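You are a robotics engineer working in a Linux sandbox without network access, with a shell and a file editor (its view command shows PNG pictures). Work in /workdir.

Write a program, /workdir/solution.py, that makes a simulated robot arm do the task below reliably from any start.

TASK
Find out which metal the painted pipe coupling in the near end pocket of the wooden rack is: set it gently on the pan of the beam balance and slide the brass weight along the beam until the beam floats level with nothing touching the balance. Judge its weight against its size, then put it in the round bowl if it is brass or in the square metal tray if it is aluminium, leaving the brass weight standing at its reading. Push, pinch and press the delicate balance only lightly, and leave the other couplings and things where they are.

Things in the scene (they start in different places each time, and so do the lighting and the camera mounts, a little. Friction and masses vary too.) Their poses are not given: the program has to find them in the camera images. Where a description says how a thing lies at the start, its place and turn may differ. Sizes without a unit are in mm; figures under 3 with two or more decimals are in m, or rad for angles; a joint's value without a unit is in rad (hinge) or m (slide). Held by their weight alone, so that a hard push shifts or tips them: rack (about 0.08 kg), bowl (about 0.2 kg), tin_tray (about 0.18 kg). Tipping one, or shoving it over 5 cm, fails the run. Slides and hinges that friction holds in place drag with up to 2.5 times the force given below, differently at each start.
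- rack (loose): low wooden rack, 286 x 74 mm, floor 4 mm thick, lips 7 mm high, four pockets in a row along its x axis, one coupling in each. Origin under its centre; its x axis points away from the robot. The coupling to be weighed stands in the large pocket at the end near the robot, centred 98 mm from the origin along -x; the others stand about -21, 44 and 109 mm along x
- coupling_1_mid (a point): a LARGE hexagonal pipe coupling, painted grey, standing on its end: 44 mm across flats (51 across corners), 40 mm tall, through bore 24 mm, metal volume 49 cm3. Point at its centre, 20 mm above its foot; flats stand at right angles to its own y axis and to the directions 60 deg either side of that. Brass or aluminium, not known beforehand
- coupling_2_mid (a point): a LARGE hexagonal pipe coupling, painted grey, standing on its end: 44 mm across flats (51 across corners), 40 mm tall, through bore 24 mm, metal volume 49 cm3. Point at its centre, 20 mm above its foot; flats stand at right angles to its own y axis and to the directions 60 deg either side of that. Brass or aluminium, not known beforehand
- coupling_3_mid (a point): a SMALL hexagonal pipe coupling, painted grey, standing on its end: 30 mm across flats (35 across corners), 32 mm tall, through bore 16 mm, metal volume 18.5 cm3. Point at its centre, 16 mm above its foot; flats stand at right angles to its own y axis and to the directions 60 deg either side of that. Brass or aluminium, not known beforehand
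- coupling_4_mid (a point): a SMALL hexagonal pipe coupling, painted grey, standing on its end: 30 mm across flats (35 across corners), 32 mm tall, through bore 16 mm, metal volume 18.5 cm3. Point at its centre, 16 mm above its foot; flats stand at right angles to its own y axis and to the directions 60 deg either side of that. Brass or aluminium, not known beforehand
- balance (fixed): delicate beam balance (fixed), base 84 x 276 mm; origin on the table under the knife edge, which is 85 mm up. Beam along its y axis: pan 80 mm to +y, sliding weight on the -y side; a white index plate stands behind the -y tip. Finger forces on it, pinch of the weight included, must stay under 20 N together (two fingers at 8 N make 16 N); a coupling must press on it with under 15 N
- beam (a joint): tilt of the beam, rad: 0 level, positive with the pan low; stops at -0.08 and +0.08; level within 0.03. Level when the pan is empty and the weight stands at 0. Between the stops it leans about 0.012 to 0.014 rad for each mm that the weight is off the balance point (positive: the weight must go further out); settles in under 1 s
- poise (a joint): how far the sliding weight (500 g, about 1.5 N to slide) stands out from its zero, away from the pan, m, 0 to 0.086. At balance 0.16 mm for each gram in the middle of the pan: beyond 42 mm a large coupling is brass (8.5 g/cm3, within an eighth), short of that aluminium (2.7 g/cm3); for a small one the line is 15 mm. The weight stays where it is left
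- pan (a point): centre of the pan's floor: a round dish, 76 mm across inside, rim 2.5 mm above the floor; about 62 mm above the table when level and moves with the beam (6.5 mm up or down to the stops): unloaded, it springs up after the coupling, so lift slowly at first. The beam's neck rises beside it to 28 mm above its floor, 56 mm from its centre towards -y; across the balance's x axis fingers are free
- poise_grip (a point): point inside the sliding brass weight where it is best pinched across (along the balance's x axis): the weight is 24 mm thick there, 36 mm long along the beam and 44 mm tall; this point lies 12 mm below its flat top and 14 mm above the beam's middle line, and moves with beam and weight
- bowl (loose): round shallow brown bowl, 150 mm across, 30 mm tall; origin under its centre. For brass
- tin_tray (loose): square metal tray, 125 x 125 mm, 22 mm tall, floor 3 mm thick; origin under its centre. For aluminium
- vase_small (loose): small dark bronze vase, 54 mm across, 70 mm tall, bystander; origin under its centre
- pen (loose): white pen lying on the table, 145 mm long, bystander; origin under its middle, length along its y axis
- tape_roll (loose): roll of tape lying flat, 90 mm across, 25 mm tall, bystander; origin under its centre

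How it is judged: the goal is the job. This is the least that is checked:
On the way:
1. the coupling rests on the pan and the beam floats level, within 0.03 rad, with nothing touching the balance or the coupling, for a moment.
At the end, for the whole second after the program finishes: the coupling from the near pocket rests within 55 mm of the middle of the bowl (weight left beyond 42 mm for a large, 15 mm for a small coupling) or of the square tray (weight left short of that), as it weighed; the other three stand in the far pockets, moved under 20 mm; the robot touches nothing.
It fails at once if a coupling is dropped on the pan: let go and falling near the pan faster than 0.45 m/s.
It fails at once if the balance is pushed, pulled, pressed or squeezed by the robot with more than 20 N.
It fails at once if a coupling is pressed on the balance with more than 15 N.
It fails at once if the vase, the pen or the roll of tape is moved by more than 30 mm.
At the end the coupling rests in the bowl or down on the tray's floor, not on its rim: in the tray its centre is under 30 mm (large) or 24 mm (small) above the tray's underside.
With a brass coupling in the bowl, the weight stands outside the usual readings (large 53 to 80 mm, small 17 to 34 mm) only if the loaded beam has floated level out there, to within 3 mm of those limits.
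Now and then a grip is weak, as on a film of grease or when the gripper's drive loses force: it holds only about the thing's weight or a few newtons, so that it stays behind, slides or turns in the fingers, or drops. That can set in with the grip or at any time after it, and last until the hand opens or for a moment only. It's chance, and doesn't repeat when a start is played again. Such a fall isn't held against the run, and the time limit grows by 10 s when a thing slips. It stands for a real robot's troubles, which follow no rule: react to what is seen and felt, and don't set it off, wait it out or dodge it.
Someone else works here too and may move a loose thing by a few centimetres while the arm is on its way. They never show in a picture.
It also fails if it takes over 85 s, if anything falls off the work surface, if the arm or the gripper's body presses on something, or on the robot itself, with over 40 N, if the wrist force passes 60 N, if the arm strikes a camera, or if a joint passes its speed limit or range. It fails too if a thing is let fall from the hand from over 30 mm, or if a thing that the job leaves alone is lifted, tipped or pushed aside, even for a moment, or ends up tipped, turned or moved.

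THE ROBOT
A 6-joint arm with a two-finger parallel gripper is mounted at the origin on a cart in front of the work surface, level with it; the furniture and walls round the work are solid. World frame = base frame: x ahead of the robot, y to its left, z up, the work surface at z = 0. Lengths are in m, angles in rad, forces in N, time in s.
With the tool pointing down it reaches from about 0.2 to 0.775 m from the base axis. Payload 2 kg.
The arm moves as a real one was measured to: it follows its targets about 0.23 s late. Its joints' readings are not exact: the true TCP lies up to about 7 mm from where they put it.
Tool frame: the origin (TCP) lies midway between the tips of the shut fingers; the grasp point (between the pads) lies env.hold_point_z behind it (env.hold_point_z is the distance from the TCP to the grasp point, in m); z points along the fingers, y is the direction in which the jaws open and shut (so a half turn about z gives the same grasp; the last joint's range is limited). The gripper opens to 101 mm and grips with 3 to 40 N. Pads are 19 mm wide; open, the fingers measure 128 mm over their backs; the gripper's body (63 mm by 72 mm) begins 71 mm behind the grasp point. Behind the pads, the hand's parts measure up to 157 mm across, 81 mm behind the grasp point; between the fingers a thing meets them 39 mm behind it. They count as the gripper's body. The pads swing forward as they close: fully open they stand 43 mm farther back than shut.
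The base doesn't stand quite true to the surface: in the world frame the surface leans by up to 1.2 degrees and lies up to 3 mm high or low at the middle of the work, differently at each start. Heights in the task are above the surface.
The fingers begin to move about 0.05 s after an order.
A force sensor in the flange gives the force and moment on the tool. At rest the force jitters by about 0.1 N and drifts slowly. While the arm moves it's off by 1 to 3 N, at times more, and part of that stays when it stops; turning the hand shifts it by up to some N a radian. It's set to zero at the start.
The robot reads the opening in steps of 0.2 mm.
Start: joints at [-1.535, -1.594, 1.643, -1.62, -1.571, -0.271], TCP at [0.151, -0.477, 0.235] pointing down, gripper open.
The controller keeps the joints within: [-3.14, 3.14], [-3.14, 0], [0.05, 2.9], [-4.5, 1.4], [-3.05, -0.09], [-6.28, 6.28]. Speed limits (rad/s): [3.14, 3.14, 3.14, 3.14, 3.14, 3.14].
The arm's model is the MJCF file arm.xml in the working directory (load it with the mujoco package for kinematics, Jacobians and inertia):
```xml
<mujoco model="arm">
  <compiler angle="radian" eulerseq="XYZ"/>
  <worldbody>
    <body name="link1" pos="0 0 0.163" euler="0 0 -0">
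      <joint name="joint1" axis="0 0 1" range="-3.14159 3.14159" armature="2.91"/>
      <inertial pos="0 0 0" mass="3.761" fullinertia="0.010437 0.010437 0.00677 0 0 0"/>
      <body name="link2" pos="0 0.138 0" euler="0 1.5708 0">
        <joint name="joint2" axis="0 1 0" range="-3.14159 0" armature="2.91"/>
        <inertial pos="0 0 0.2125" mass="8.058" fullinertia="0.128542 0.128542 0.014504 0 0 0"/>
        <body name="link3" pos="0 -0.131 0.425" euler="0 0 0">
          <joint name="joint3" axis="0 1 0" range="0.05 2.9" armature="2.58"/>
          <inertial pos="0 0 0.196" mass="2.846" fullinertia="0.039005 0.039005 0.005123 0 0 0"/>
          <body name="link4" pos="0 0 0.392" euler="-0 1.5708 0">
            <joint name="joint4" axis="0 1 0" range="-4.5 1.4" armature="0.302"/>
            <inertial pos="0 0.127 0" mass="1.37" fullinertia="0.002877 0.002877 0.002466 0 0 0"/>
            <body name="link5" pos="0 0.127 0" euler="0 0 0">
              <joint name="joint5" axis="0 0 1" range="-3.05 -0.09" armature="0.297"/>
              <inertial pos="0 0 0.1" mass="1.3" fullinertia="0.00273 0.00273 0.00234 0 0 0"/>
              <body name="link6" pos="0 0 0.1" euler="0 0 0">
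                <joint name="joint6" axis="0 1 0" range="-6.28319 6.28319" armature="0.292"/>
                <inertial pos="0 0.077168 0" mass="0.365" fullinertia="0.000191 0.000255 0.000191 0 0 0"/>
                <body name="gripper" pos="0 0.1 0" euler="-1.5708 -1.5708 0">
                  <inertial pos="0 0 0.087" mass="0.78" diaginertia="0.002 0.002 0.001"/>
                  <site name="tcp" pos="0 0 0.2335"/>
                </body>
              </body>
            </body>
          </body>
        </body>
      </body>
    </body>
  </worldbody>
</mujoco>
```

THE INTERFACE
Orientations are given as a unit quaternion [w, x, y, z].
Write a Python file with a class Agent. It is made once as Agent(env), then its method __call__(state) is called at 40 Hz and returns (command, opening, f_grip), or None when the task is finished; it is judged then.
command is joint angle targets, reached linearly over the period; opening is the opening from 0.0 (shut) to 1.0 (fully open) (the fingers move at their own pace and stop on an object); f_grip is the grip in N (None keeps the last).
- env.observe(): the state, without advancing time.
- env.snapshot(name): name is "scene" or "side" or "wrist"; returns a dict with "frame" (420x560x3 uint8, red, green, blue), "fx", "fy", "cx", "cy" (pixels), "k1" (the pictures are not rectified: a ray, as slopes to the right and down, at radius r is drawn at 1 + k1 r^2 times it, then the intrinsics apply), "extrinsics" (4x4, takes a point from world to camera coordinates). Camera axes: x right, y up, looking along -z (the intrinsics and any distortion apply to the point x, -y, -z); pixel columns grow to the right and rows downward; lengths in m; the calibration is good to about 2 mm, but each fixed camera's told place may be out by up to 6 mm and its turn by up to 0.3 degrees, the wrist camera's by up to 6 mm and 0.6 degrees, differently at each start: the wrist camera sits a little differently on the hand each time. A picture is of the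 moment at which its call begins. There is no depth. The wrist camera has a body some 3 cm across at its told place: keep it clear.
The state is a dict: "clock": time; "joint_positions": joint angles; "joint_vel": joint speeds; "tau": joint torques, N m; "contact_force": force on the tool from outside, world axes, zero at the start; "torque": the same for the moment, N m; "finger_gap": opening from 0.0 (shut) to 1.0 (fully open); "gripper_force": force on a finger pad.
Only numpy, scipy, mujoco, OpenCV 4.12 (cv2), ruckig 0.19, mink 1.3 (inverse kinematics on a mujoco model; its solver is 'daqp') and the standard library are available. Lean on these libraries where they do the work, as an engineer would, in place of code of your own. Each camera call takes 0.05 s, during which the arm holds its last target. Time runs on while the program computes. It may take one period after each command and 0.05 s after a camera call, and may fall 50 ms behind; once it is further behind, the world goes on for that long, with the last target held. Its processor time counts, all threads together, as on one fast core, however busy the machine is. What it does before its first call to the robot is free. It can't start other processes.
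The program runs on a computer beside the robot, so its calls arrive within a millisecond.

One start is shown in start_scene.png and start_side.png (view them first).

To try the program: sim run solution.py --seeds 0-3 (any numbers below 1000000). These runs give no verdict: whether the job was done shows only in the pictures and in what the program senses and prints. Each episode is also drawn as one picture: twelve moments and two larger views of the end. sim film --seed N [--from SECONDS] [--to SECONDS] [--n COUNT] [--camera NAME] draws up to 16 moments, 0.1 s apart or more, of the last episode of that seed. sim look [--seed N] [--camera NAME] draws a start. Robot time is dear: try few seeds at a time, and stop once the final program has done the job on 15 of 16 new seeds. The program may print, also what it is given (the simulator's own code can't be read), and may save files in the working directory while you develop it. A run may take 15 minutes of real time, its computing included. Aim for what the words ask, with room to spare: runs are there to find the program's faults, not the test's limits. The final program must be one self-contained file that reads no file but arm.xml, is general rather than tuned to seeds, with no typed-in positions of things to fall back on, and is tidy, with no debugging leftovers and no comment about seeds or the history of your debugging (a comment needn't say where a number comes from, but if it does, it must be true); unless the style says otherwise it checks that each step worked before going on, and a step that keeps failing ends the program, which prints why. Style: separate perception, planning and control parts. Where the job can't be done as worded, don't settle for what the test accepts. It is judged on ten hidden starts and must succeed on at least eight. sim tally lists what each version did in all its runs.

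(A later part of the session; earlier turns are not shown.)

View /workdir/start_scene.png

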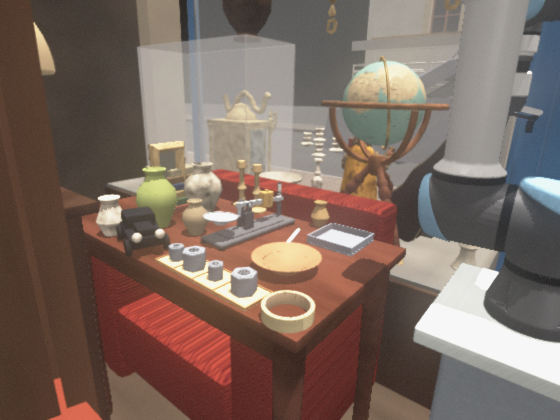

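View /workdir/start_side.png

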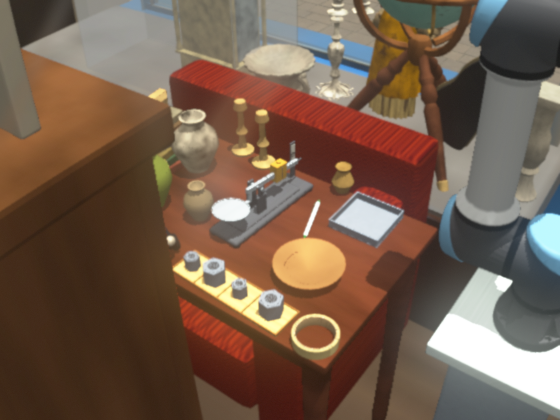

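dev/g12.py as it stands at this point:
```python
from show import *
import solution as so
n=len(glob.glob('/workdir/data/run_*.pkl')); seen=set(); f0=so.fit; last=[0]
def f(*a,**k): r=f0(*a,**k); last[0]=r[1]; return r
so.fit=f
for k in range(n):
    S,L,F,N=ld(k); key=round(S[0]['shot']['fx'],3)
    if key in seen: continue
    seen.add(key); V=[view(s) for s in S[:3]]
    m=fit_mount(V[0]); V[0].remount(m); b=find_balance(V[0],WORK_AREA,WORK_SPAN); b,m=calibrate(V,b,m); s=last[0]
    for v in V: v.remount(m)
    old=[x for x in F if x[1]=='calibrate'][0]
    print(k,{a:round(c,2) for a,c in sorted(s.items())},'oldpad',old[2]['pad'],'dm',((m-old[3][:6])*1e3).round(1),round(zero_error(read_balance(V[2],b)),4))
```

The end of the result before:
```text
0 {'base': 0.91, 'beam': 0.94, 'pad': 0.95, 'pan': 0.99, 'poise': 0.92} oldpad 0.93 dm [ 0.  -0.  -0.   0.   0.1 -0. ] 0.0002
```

```bash
cd /workdir/dev; sed -i "s/key=round(S\[0\]\['shot'\]\['fx'\],3)/key=tuple((S[0]['shot']['frame'].mean((0,1))).round(0))/" g12.py; python g12.py
```

```text
0 {'base': 0.91, 'beam': 0.94, 'pad': 0.95, 'pan': 0.99, 'poise': 0.92} oldpad 0.93 dm [ 0.  -0.  -0.   0.   0.1 -0. ] 0.0002
2 {'base': 0.94, 'beam': 0.93, 'pad': 0.96, 'pan': 0.99, 'poise': 0.87} oldpad 0.95 dm [-0.  -0.   0.   0.1 -0.1  0.4] -0.0038
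3 {'base': 0.93, 'beam': 0.97, 'pad': 0.96, 'pan': 0.99, 'poise': 0.93} oldpad 0.94 dm [-0.1 -0.   0.   0.  -0.3  0.4] -0.0028
4 {'base': 0.95, 'beam': 0.97, 'pad': 0.94, 'pan': 0.99, 'poise': 0.89} oldpad 0.85 dm [-0.   0.   0.   0.1 -0.1  0.1] -0.0044
5 {'base': 0.97, 'beam': 0.97, 'pad': 0.93, 'pan': 0.95, 'poise': 0.91} oldpad 0.64 dm [ 0.4 -0.2  0.4  0.2  0.8 -2.6] -0.0018
6 {'base': 0.95, 'beam': 0.99, 'pad': 0.95, 'pan': 0.97, 'poise': 0.9} oldpad 0.93 dm [ 0.   0.  -0.  -0.   0.  -0.1] -0.0017
7 {'base': 0.94, 'beam': 0.97, 'pad': 0.97, 'pan': 0.96, 'poise': 0.93} oldpad 0.96 dm [ 0.   0.  -0.  -0.1  0.  -0.1] -0.0041
8 {'base': 0.89, 'beam': 0.96, 'pad': 0.95, 'pan': 0.92, 'poise': 0.91} oldpad 0.93 dm [ 0.  -0.   0.   0.   0.  -0.1] -0.0027
9 {'base': 0.98, 'beam': 0.97, 'pad': 0.96, 'pan': 0.98, 'poise': 0.91} oldpad 0.95 dm [ 0.   0.  -0.  -0.2  0.1 -0.3] -0.005
10 {'base': 0.92, 'beam': 0.96, 'pad': 0.93, 'pan': 0.98, 'poise': 0.92} oldpad 0.7 dm [ 0.5 -0.1  0.4 -0.4  1.7 -3.6] -0.0087
11 {'base': 0.97, 'beam': 0.97, 'pad': 0.95, 'pan': 0.94, 'poise': 0.9} oldpad 0.95 dm [ 0. -0.  0. -0.  0. -0.] -0.0026
12 {'base': 0.97, 'beam': 0.96, 'pad': 0.94, 'pan': 0.98, 'poise': 0.9} oldpad 0.92 dm [-0.  -0.   0.   0.  -0.  -0.1] -0.0034
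13 {'base': 0.96, 'beam': 0.98, 'pad': 0.98, 'pan': 0.98, 'poise': 0.92} oldpad 0.97 dm [ 0.  -0.  -0.  -0.   0.  -0.2] -0.0045
14 {'base': 0.99, 'beam': 0.98, 'pad': 0.94, 'pan': 0.97, 'poise': 0.91} oldpad 0.92 dm [ 0.  -0.  -0.   0.   0.1 -0.1] 0.0
16 {'base': 0.97, 'beam': 0.9, 'pad': 0.94, 'pan': 0.94, 'poise': 0.9} oldpad 0.69 dm [ 0.1 -0.   0.1  0.1  0.3 -0.8] 0.0005
17 {'base': 0.93, 'beam': 0.94, 'pad': 0.97, 'pan': 0.95, 'poise': 0.88} oldpad 0.72 dm [ 0.3 -0.2  0.1  0.   1.1 -2.1] -0.0098
41 {'base': 0.97, 'beam': 0.98, 'pad': 0.9, 'pan': 1.0, 'poise': 0.92} oldpad 0.32 dm [ 0.1 -0.   0.2 -0.2  0.4 -1.1] -0.0006
```

```bash
cd /workdir; md5sum solution.py; sim run solution.py --seeds 200-207 | grep -vE "printed|drawn"
```

```text
7ca687817a84a9c9d563b6a71e4173d3  solution.py
seed 200: ran (46.45 s, 0.45 s of it while the program computed)
  peaks (forces smoothed over 0.04 s; joint_speed as a share of its limit): {'wrist_N': 7.83, 'joint_speed': 0.82}
      8.5 s  the coupling is small
     22.1 s  weight at 48.2 mm, beam at -0.079 rad
     30.9 s  weight at 25.5 mm, beam at -0.013 rad
     30.9 s  level: 160 g, 8.6 g/cm3, so it is brass
     45.1 s  done: the coupling is in the bowl
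seed 201: ran (47.18 s, 0.56 s of it while the program computed)
  peaks (forces smoothed over 0.04 s; joint_speed as a share of its limit): {'wrist_N': 4.39, 'joint_speed': 0.82}
      8.4 s  the coupling is large
     21.7 s  weight at 49.7 mm, beam at -0.080 rad
     31.2 s  weight at 21.4 mm, beam at -0.014 rad
     31.2 s  level: 134 g, 2.7 g/cm3, so it is aluminium
     45.8 s  done: the coupling is in the tray
seed 202: ran (52.88 s, 0.5 s of it while the program computed)
  peaks (forces smoothed over 0.04 s; joint_speed as a share of its limit): {'wrist_N': 8.84, 'joint_speed': 0.82}
      8.4 s  the coupling is small
     21.4 s  weight at 44.4 mm, beam at -0.081 rad
     30.0 s  weight at 25.5 mm, beam at -0.081 rad
     38.5 s  weight at 8.1 mm, beam at -0.003 rad
     38.5 s  level: 51 g, 2.7 g/cm3, so it is aluminium
     51.5 s  done: the coupling is in the tray
seed 203: ran (56.56 s, 0.56 s of it while the program computed)
  peaks (forces smoothed over 0.04 s; joint_speed as a share of its limit): {'wrist_N': 5.2, 'joint_speed': 0.82}; upsets: ['bowl was moved 23 mm at 7.9 s']
      8.7 s  the coupling is large
     24.7 s  weight at 39.6 mm, beam at +0.079 rad
     33.6 s  weight at 66.6 mm, beam at -0.017 rad
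     41.5 s  weight at 65.1 mm, beam at -0.001 rad
     41.5 s  level: 407 g, 8.3 g/cm3, so it is brass
     55.2 s  done: the coupling is in the bowl
seed 204: ran (46.63 s, 0.53 s of it while the program computed)
  peaks (forces smoothed over 0.04 s; joint_speed as a share of its limit): {'wrist_N': 8.61, 'joint_speed': 0.82}
      8.4 s  the coupling is large
     21.6 s  weight at 52.2 mm, beam at -0.080 rad
     31.0 s  weight at 22.1 mm, beam at -0.005 rad
     31.0 s  level: 138 g, 2.8 g/cm3, so it is aluminium
     45.3 s  done: the coupling is in the tray
seed 205: ran (57.18 s, 0.58 s of it while the program computed)
  peaks (forces smoothed over 0.04 s; joint_speed as a share of its limit): {'wrist_N': 5.12, 'joint_speed': 0.82}; upsets: ['bowl was moved 21 mm at 27.1 s']
      8.4 s  the coupling is large
     24.2 s  weight at 44.1 mm, beam at +0.079 rad
     33.0 s  weight at 65.9 mm, beam at -0.025 rad
     41.1 s  weight at 64.3 mm, beam at -0.005 rad
     41.1 s  level: 402 g, 8.2 g/cm3, so it is brass
     55.8 s  done: the coupling is in the bowl
seed 206: ran (57.08 s, 0.6 s of it while the program computed)
  peaks (forces smoothed over 0.04 s; joint_speed as a share of its limit): {'wrist_N': 5.16, 'joint_speed': 0.82}; upsets: ['bowl was moved 22 mm at 49.0 s']
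      8.5 s  the coupling is large
     24.4 s  weight at 51.6 mm, beam at +0.079 rad
     33.0 s  weight at 66.0 mm, beam at -0.069 rad
     41.2 s  weight at 61.3 mm, beam at -0.012 rad
     41.2 s  level: 383 g, 7.8 g/cm3, so it is brass
     55.7 s  done: the coupling is in the bowl
seed 207: ran (54.37 s, 0.49 s of it while the program computed)
  peaks (forces smoothed over 0.04 s; joint_speed as a share of its limit): {'wrist_N': 8.39, 'joint_speed': 0.82}; upsets: ['bowl was moved 16 mm at 6.0 s']
      8.5 s  the coupling is small
     21.6 s  weight at 50.9 mm, beam at -0.080 rad
     30.5 s  weight at 25.9 mm, beam at -0.080 rad
     39.2 s  weight at 8.8 mm, beam at -0.004 rad
     39.2 s  level: 55 g, 3.0 g/cm3, so it is aluminium
     53.0 s  done: the coupling is in the tray
8 run
```

```bash
cd /workdir; sim run solution.py --seeds 208-215 | grep -vE "printed|drawn"; python - <<'E'
import cv2,glob,numpy as np
I=[]
for s in range(200,216):
    f=glob.glob(f'pics/film_*_{s}.png')[0]; im=cv2.imread(f)[675:]
    t=np.hstack([cv2.resize(im[:,:600],(400,300)),cv2.resize(im[150:450,740:1080],(340,300))]); cv2.putText(t,str(s),(5,40),0,.8,(0,255,0),2); I.append(t)
cv2.imwrite('a.png',np.vstack([np.hstack(I[i:i+2]) for i in range(0,8,2)]))
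cv2.imwrite('b.png',np.vstack([np.hstack(I[i:i+2]) for i in range(8,16,2)]))
E
```

View /workdir/a.png

View /workdir/b.png

```text
seed 208: ran (68.07 s, 1.44 s of it while the program computed)
  peaks (forces smoothed over 0.04 s; joint_speed as a share of its limit): {'wrist_N': 9.48, 'joint_speed': 0.82}
      8.5 s  the coupling is small
     14.4 s  the grip is weak; letting go to grip again
     19.1 s  the grip is weak; letting go to grip again
     19.1 s  the coupling keeps sliding in the fingers; trying again
     21.2 s  found it standing 1 mm from where it was last known
     35.7 s  weight at 46.8 mm, beam at -0.080 rad
     44.5 s  weight at 25.9 mm, beam at -0.081 rad
     53.2 s  weight at 8.5 mm, beam at -0.006 rad
     53.2 s  level: 53 g, 2.9 g/cm3, so it is aluminium
     66.7 s  done: the coupling is in the tray
seed 209: ran (56.81 s, 0.43 s of it while the program computed)
  peaks (forces smoothed over 0.04 s; joint_speed as a share of its limit): {'wrist_N': 6.24, 'joint_speed': 0.82}
      8.7 s  the coupling is large
     24.7 s  weight at 47.1 mm, beam at +0.079 rad
     33.3 s  weight at 66.6 mm, beam at +0.045 rad
     41.5 s  weight at 69.9 mm, beam at +0.007 rad
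     41.5 s  level: 437 g, 8.9 g/cm3, so it is brass
     55.5 s  done: the coupling is in the bowl
seed 210: ran (53.59 s, 0.39 s of it while the program computed)
  peaks (forces smoothed over 0.04 s; joint_speed as a share of its limit): {'wrist_N': 7.4, 'joint_speed': 0.82}; upsets: ['bowl was moved 23 mm at 24.3 s']
      8.3 s  the coupling is small
     21.5 s  weight at 38.0 mm, beam at -0.081 rad
     30.1 s  weight at 26.1 mm, beam at -0.027 rad
     38.1 s  weight at 24.2 mm, beam at -0.007 rad
     38.1 s  level: 151 g, 8.2 g/cm3, so it is brass
     52.2 s  done: the coupling is in the bowl
seed 211: ran (53.88 s, 0.38 s of it while the program computed)
  peaks (forces smoothed over 0.04 s; joint_speed as a share of its limit): {'wrist_N': 9.12, 'joint_speed': 0.82}; upsets: ['bowl was moved 22 mm at 24.3 s']
      8.4 s  the coupling is small
     21.6 s  weight at 48.3 mm, beam at -0.080 rad
     30.3 s  weight at 25.3 mm, beam at -0.080 rad
     38.7 s  weight at 8.1 mm, beam at +0.008 rad
     38.7 s  level: 50 g, 2.7 g/cm3, so it is aluminium
     52.5 s  done: the coupling is in the tray
seed 212: ran (59.71 s, 0.41 s of it while the program computed)
  peaks (forces smoothed over 0.04 s; joint_speed as a share of its limit): {'wrist_N': 7.18, 'joint_speed': 0.82}
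      8.5 s  the coupling is small
     21.9 s  weight at 38.2 mm, beam at -0.082 rad
     30.4 s  weight at 25.8 mm, beam at -0.083 rad
     39.0 s  weight at 8.3 mm, beam at -0.010 rad
     39.0 s  level: 52 g, 2.8 g/cm3, so it is aluminium
     45.3 s  the grip is weak; letting go to grip again
     58.4 s  done: the coupling is in the tray
seed 213: ran (46.27 s, 0.42 s of it while the program computed)
  peaks (forces smoothed over 0.04 s; joint_speed as a share of its limit): {'wrist_N': 10.73, 'joint_speed': 0.82}
      8.5 s  the coupling is large
     21.7 s  weight at 38.4 mm, beam at -0.081 rad
     30.3 s  weight at 21.7 mm, beam at +0.012 rad
     30.3 s  level: 136 g, 2.8 g/cm3, so it is aluminium
     44.9 s  done: the coupling is in the tray
seed 214: ran (55.52 s, 0.42 s of it while the program computed)
  peaks (forces smoothed over 0.04 s; joint_speed as a share of its limit): {'wrist_N': 9.83, 'joint_speed': 0.82}; upsets: ['bowl was moved 24 mm at 7.5 s']
      8.5 s  the coupling is small
     22.4 s  weight at 51.7 mm, beam at -0.081 rad
     31.3 s  weight at 25.4 mm, beam at -0.081 rad
     39.9 s  weight at 8.2 mm, beam at +0.002 rad
     39.9 s  level: 51 g, 2.8 g/cm3, so it is aluminium
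     54.2 s  done: the coupling is in the tray
seed 215: ran (46.95 s, 0.47 s of it while the program computed)
  peaks (forces smoothed over 0.04 s; joint_speed as a share of its limit): {'wrist_N': 4.87, 'joint_speed': 0.82}; upsets: ['bowl was moved 25 mm at 7.4 s']
      8.4 s  the coupling is small
     23.1 s  weight at 39.6 mm, beam at -0.081 rad
     31.6 s  weight at 25.8 mm, beam at +0.007 rad
     31.6 s  level: 161 g, 8.7 g/cm3, so it is brass
     45.6 s  done: the coupling is in the bowl
8 run
```

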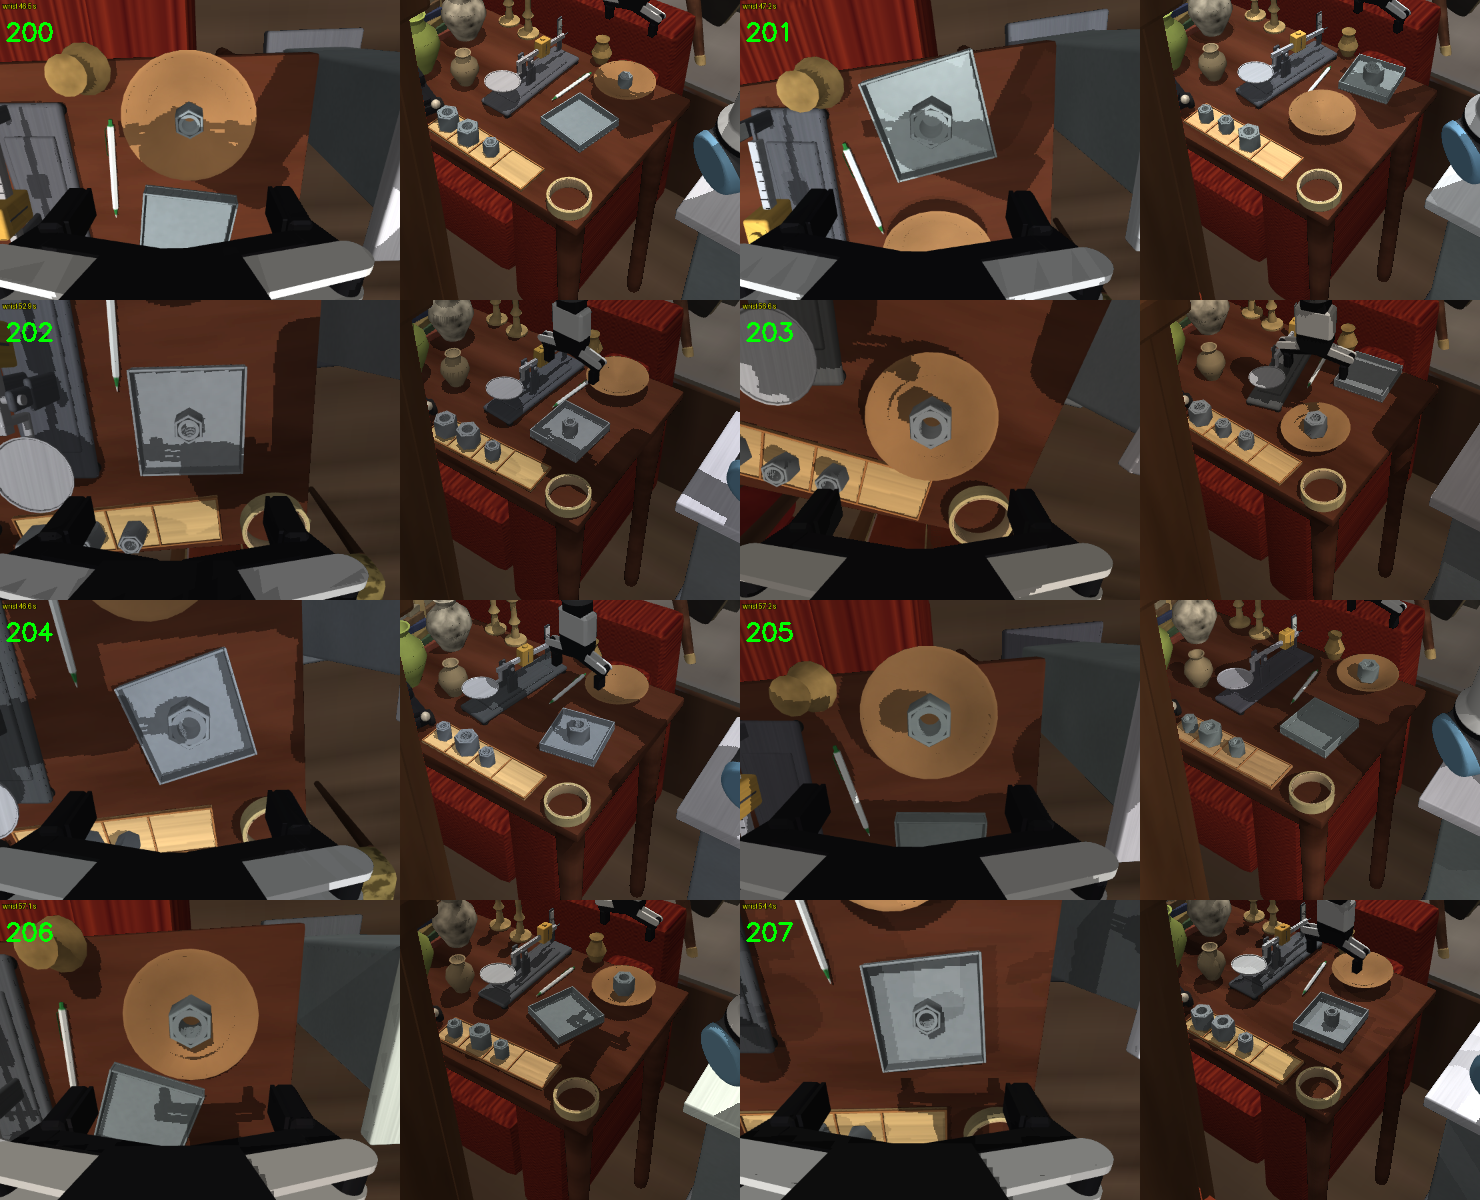

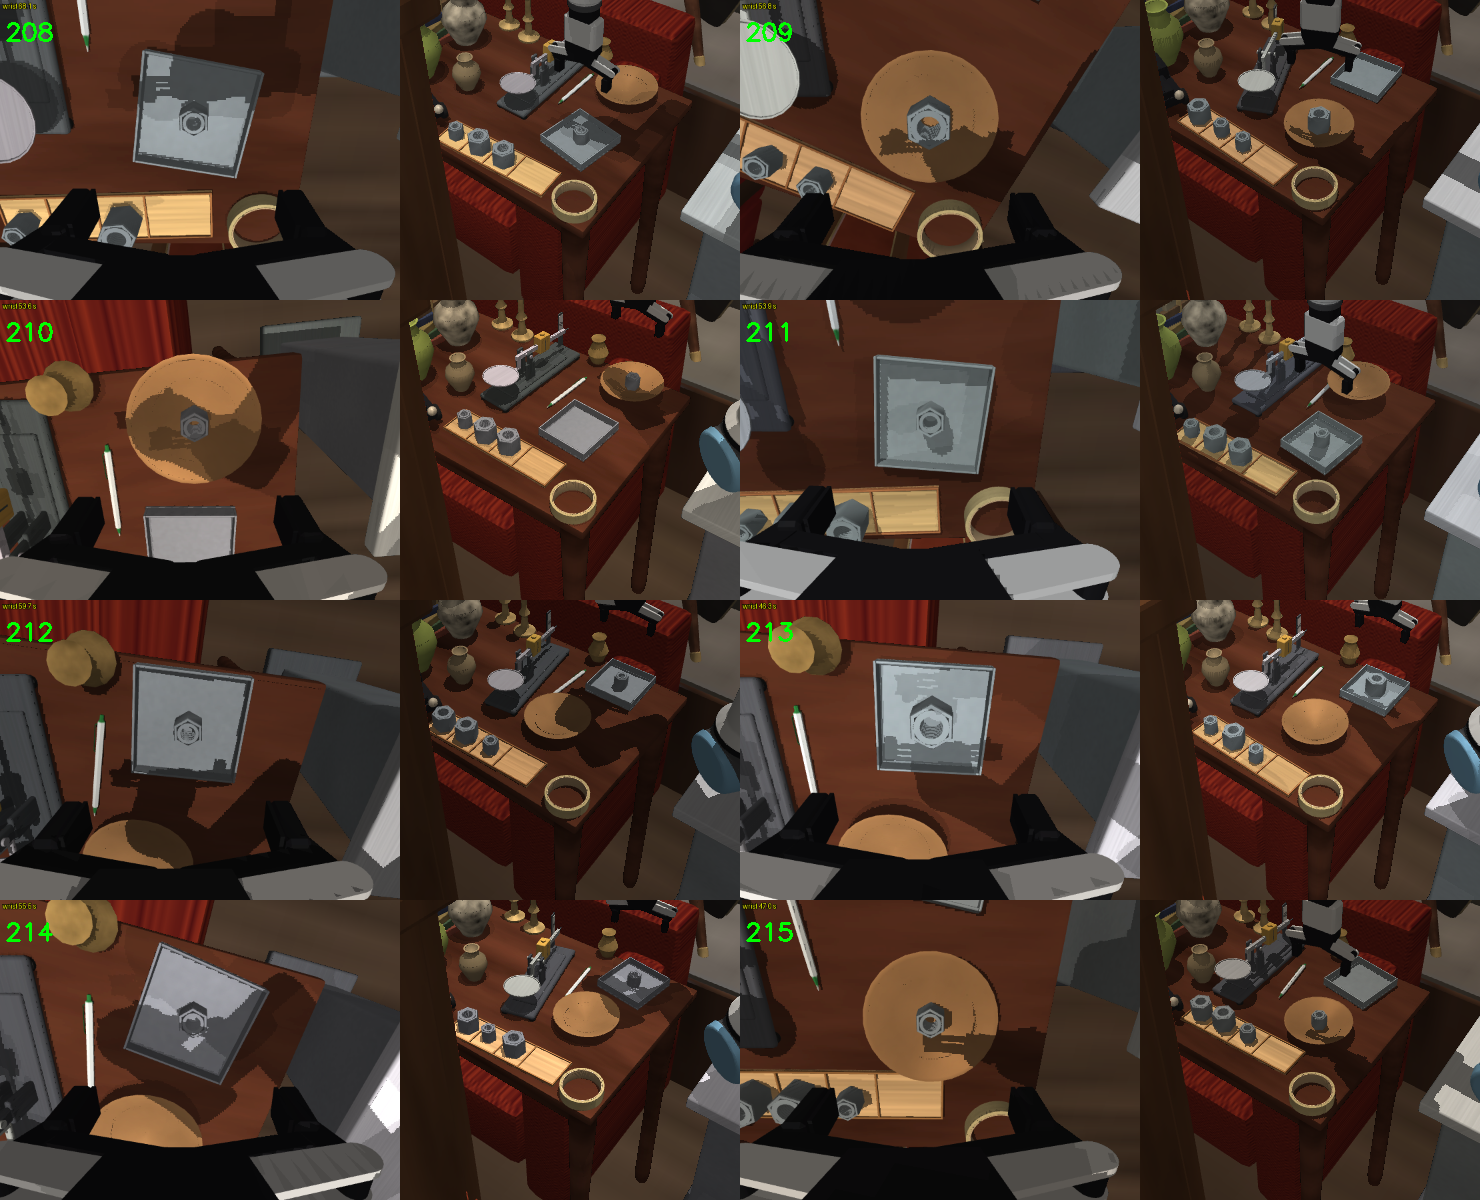

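```bash
cd /workdir; sim film --seed 208 --from 12.7 --to 19 --n 16 --camera wrist; sim tally | tail -40; md5sum solution.py; grep -nE "seed|debug|TODO|todo" solution.py
```

```text
picture: /workdir/pics/part_2_208.png
versions 1-13: 26 runs
version 14, dev/dropping.py: 1 runs, on seeds 13; peak wrist force 16 N, highest fall 38 mm, largest shift of a thing to be left alone 0 mm
version 15, dev/dropping.py: 1 runs, on seeds 11; peak wrist force 9 N, highest fall 66 mm, largest shift of a thing to be left alone 0 mm
version 16, dev/dropping.py: 1 runs, on seeds 13; peak wrist force 4 N, highest fall 49 mm, largest shift of a thing to be left alone 0 mm
version 17, dev/dropping.py: 1 runs, on seeds 11; peak wrist force 8 N, highest fall 49 mm, largest shift of a thing to be left alone 0 mm
version 18, dev/dropping.py: 1 runs, on seeds 14; peak wrist force 9 N, highest fall 53 mm, largest shift of a thing to be left alone 0 mm
version 19, dev/dropping.py: 1 runs, on seeds 6; peak wrist force 4 N, highest fall 48 mm, largest shift of a thing to be left alone 0 mm
version 20, dev/dropping.py: 1 runs, on seeds 13; peak wrist force 4 N, highest fall 42 mm, largest shift of a thing to be left alone 0 mm
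version 21, dev/dropping.py: 1 runs, on seeds 6; peak wrist force 4 N, highest fall 66 mm, largest shift of a thing to be left alone 0 mm
version 22, dev/dropping.py: 1 runs, on seeds 13; peak wrist force 4 N, highest fall 42 mm, largest shift of a thing to be left alone 0 mm
version 23, solution.py: 8 runs, on seeds 100-107; peak wrist force 11 N, highest fall 0 mm, largest shift of a thing to be left alone 0 mm
version 24, dev/logged.py: 1 runs, on seeds 106; peak wrist force 2 N, highest fall 0 mm, largest shift of a thing to be left alone 0 mm
version 25, solution.py as it stands: 16 runs, on seeds 200-215; peak wrist force 11 N, highest fall 2 mm, largest shift of a thing to be left alone 0 mm
7ca687817a84a9c9d563b6a71e4173d3  solution.py
```

View /workdir/pics/part_2_208.png

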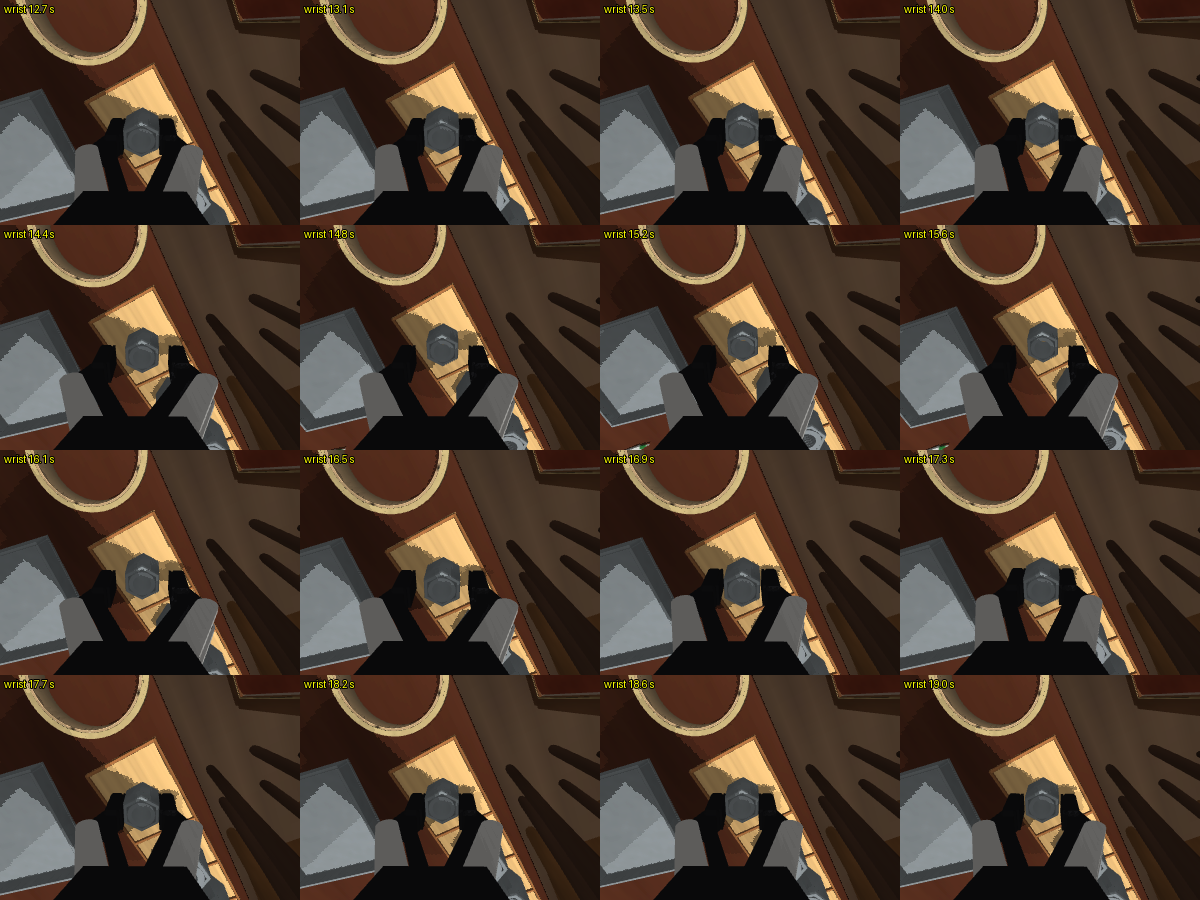

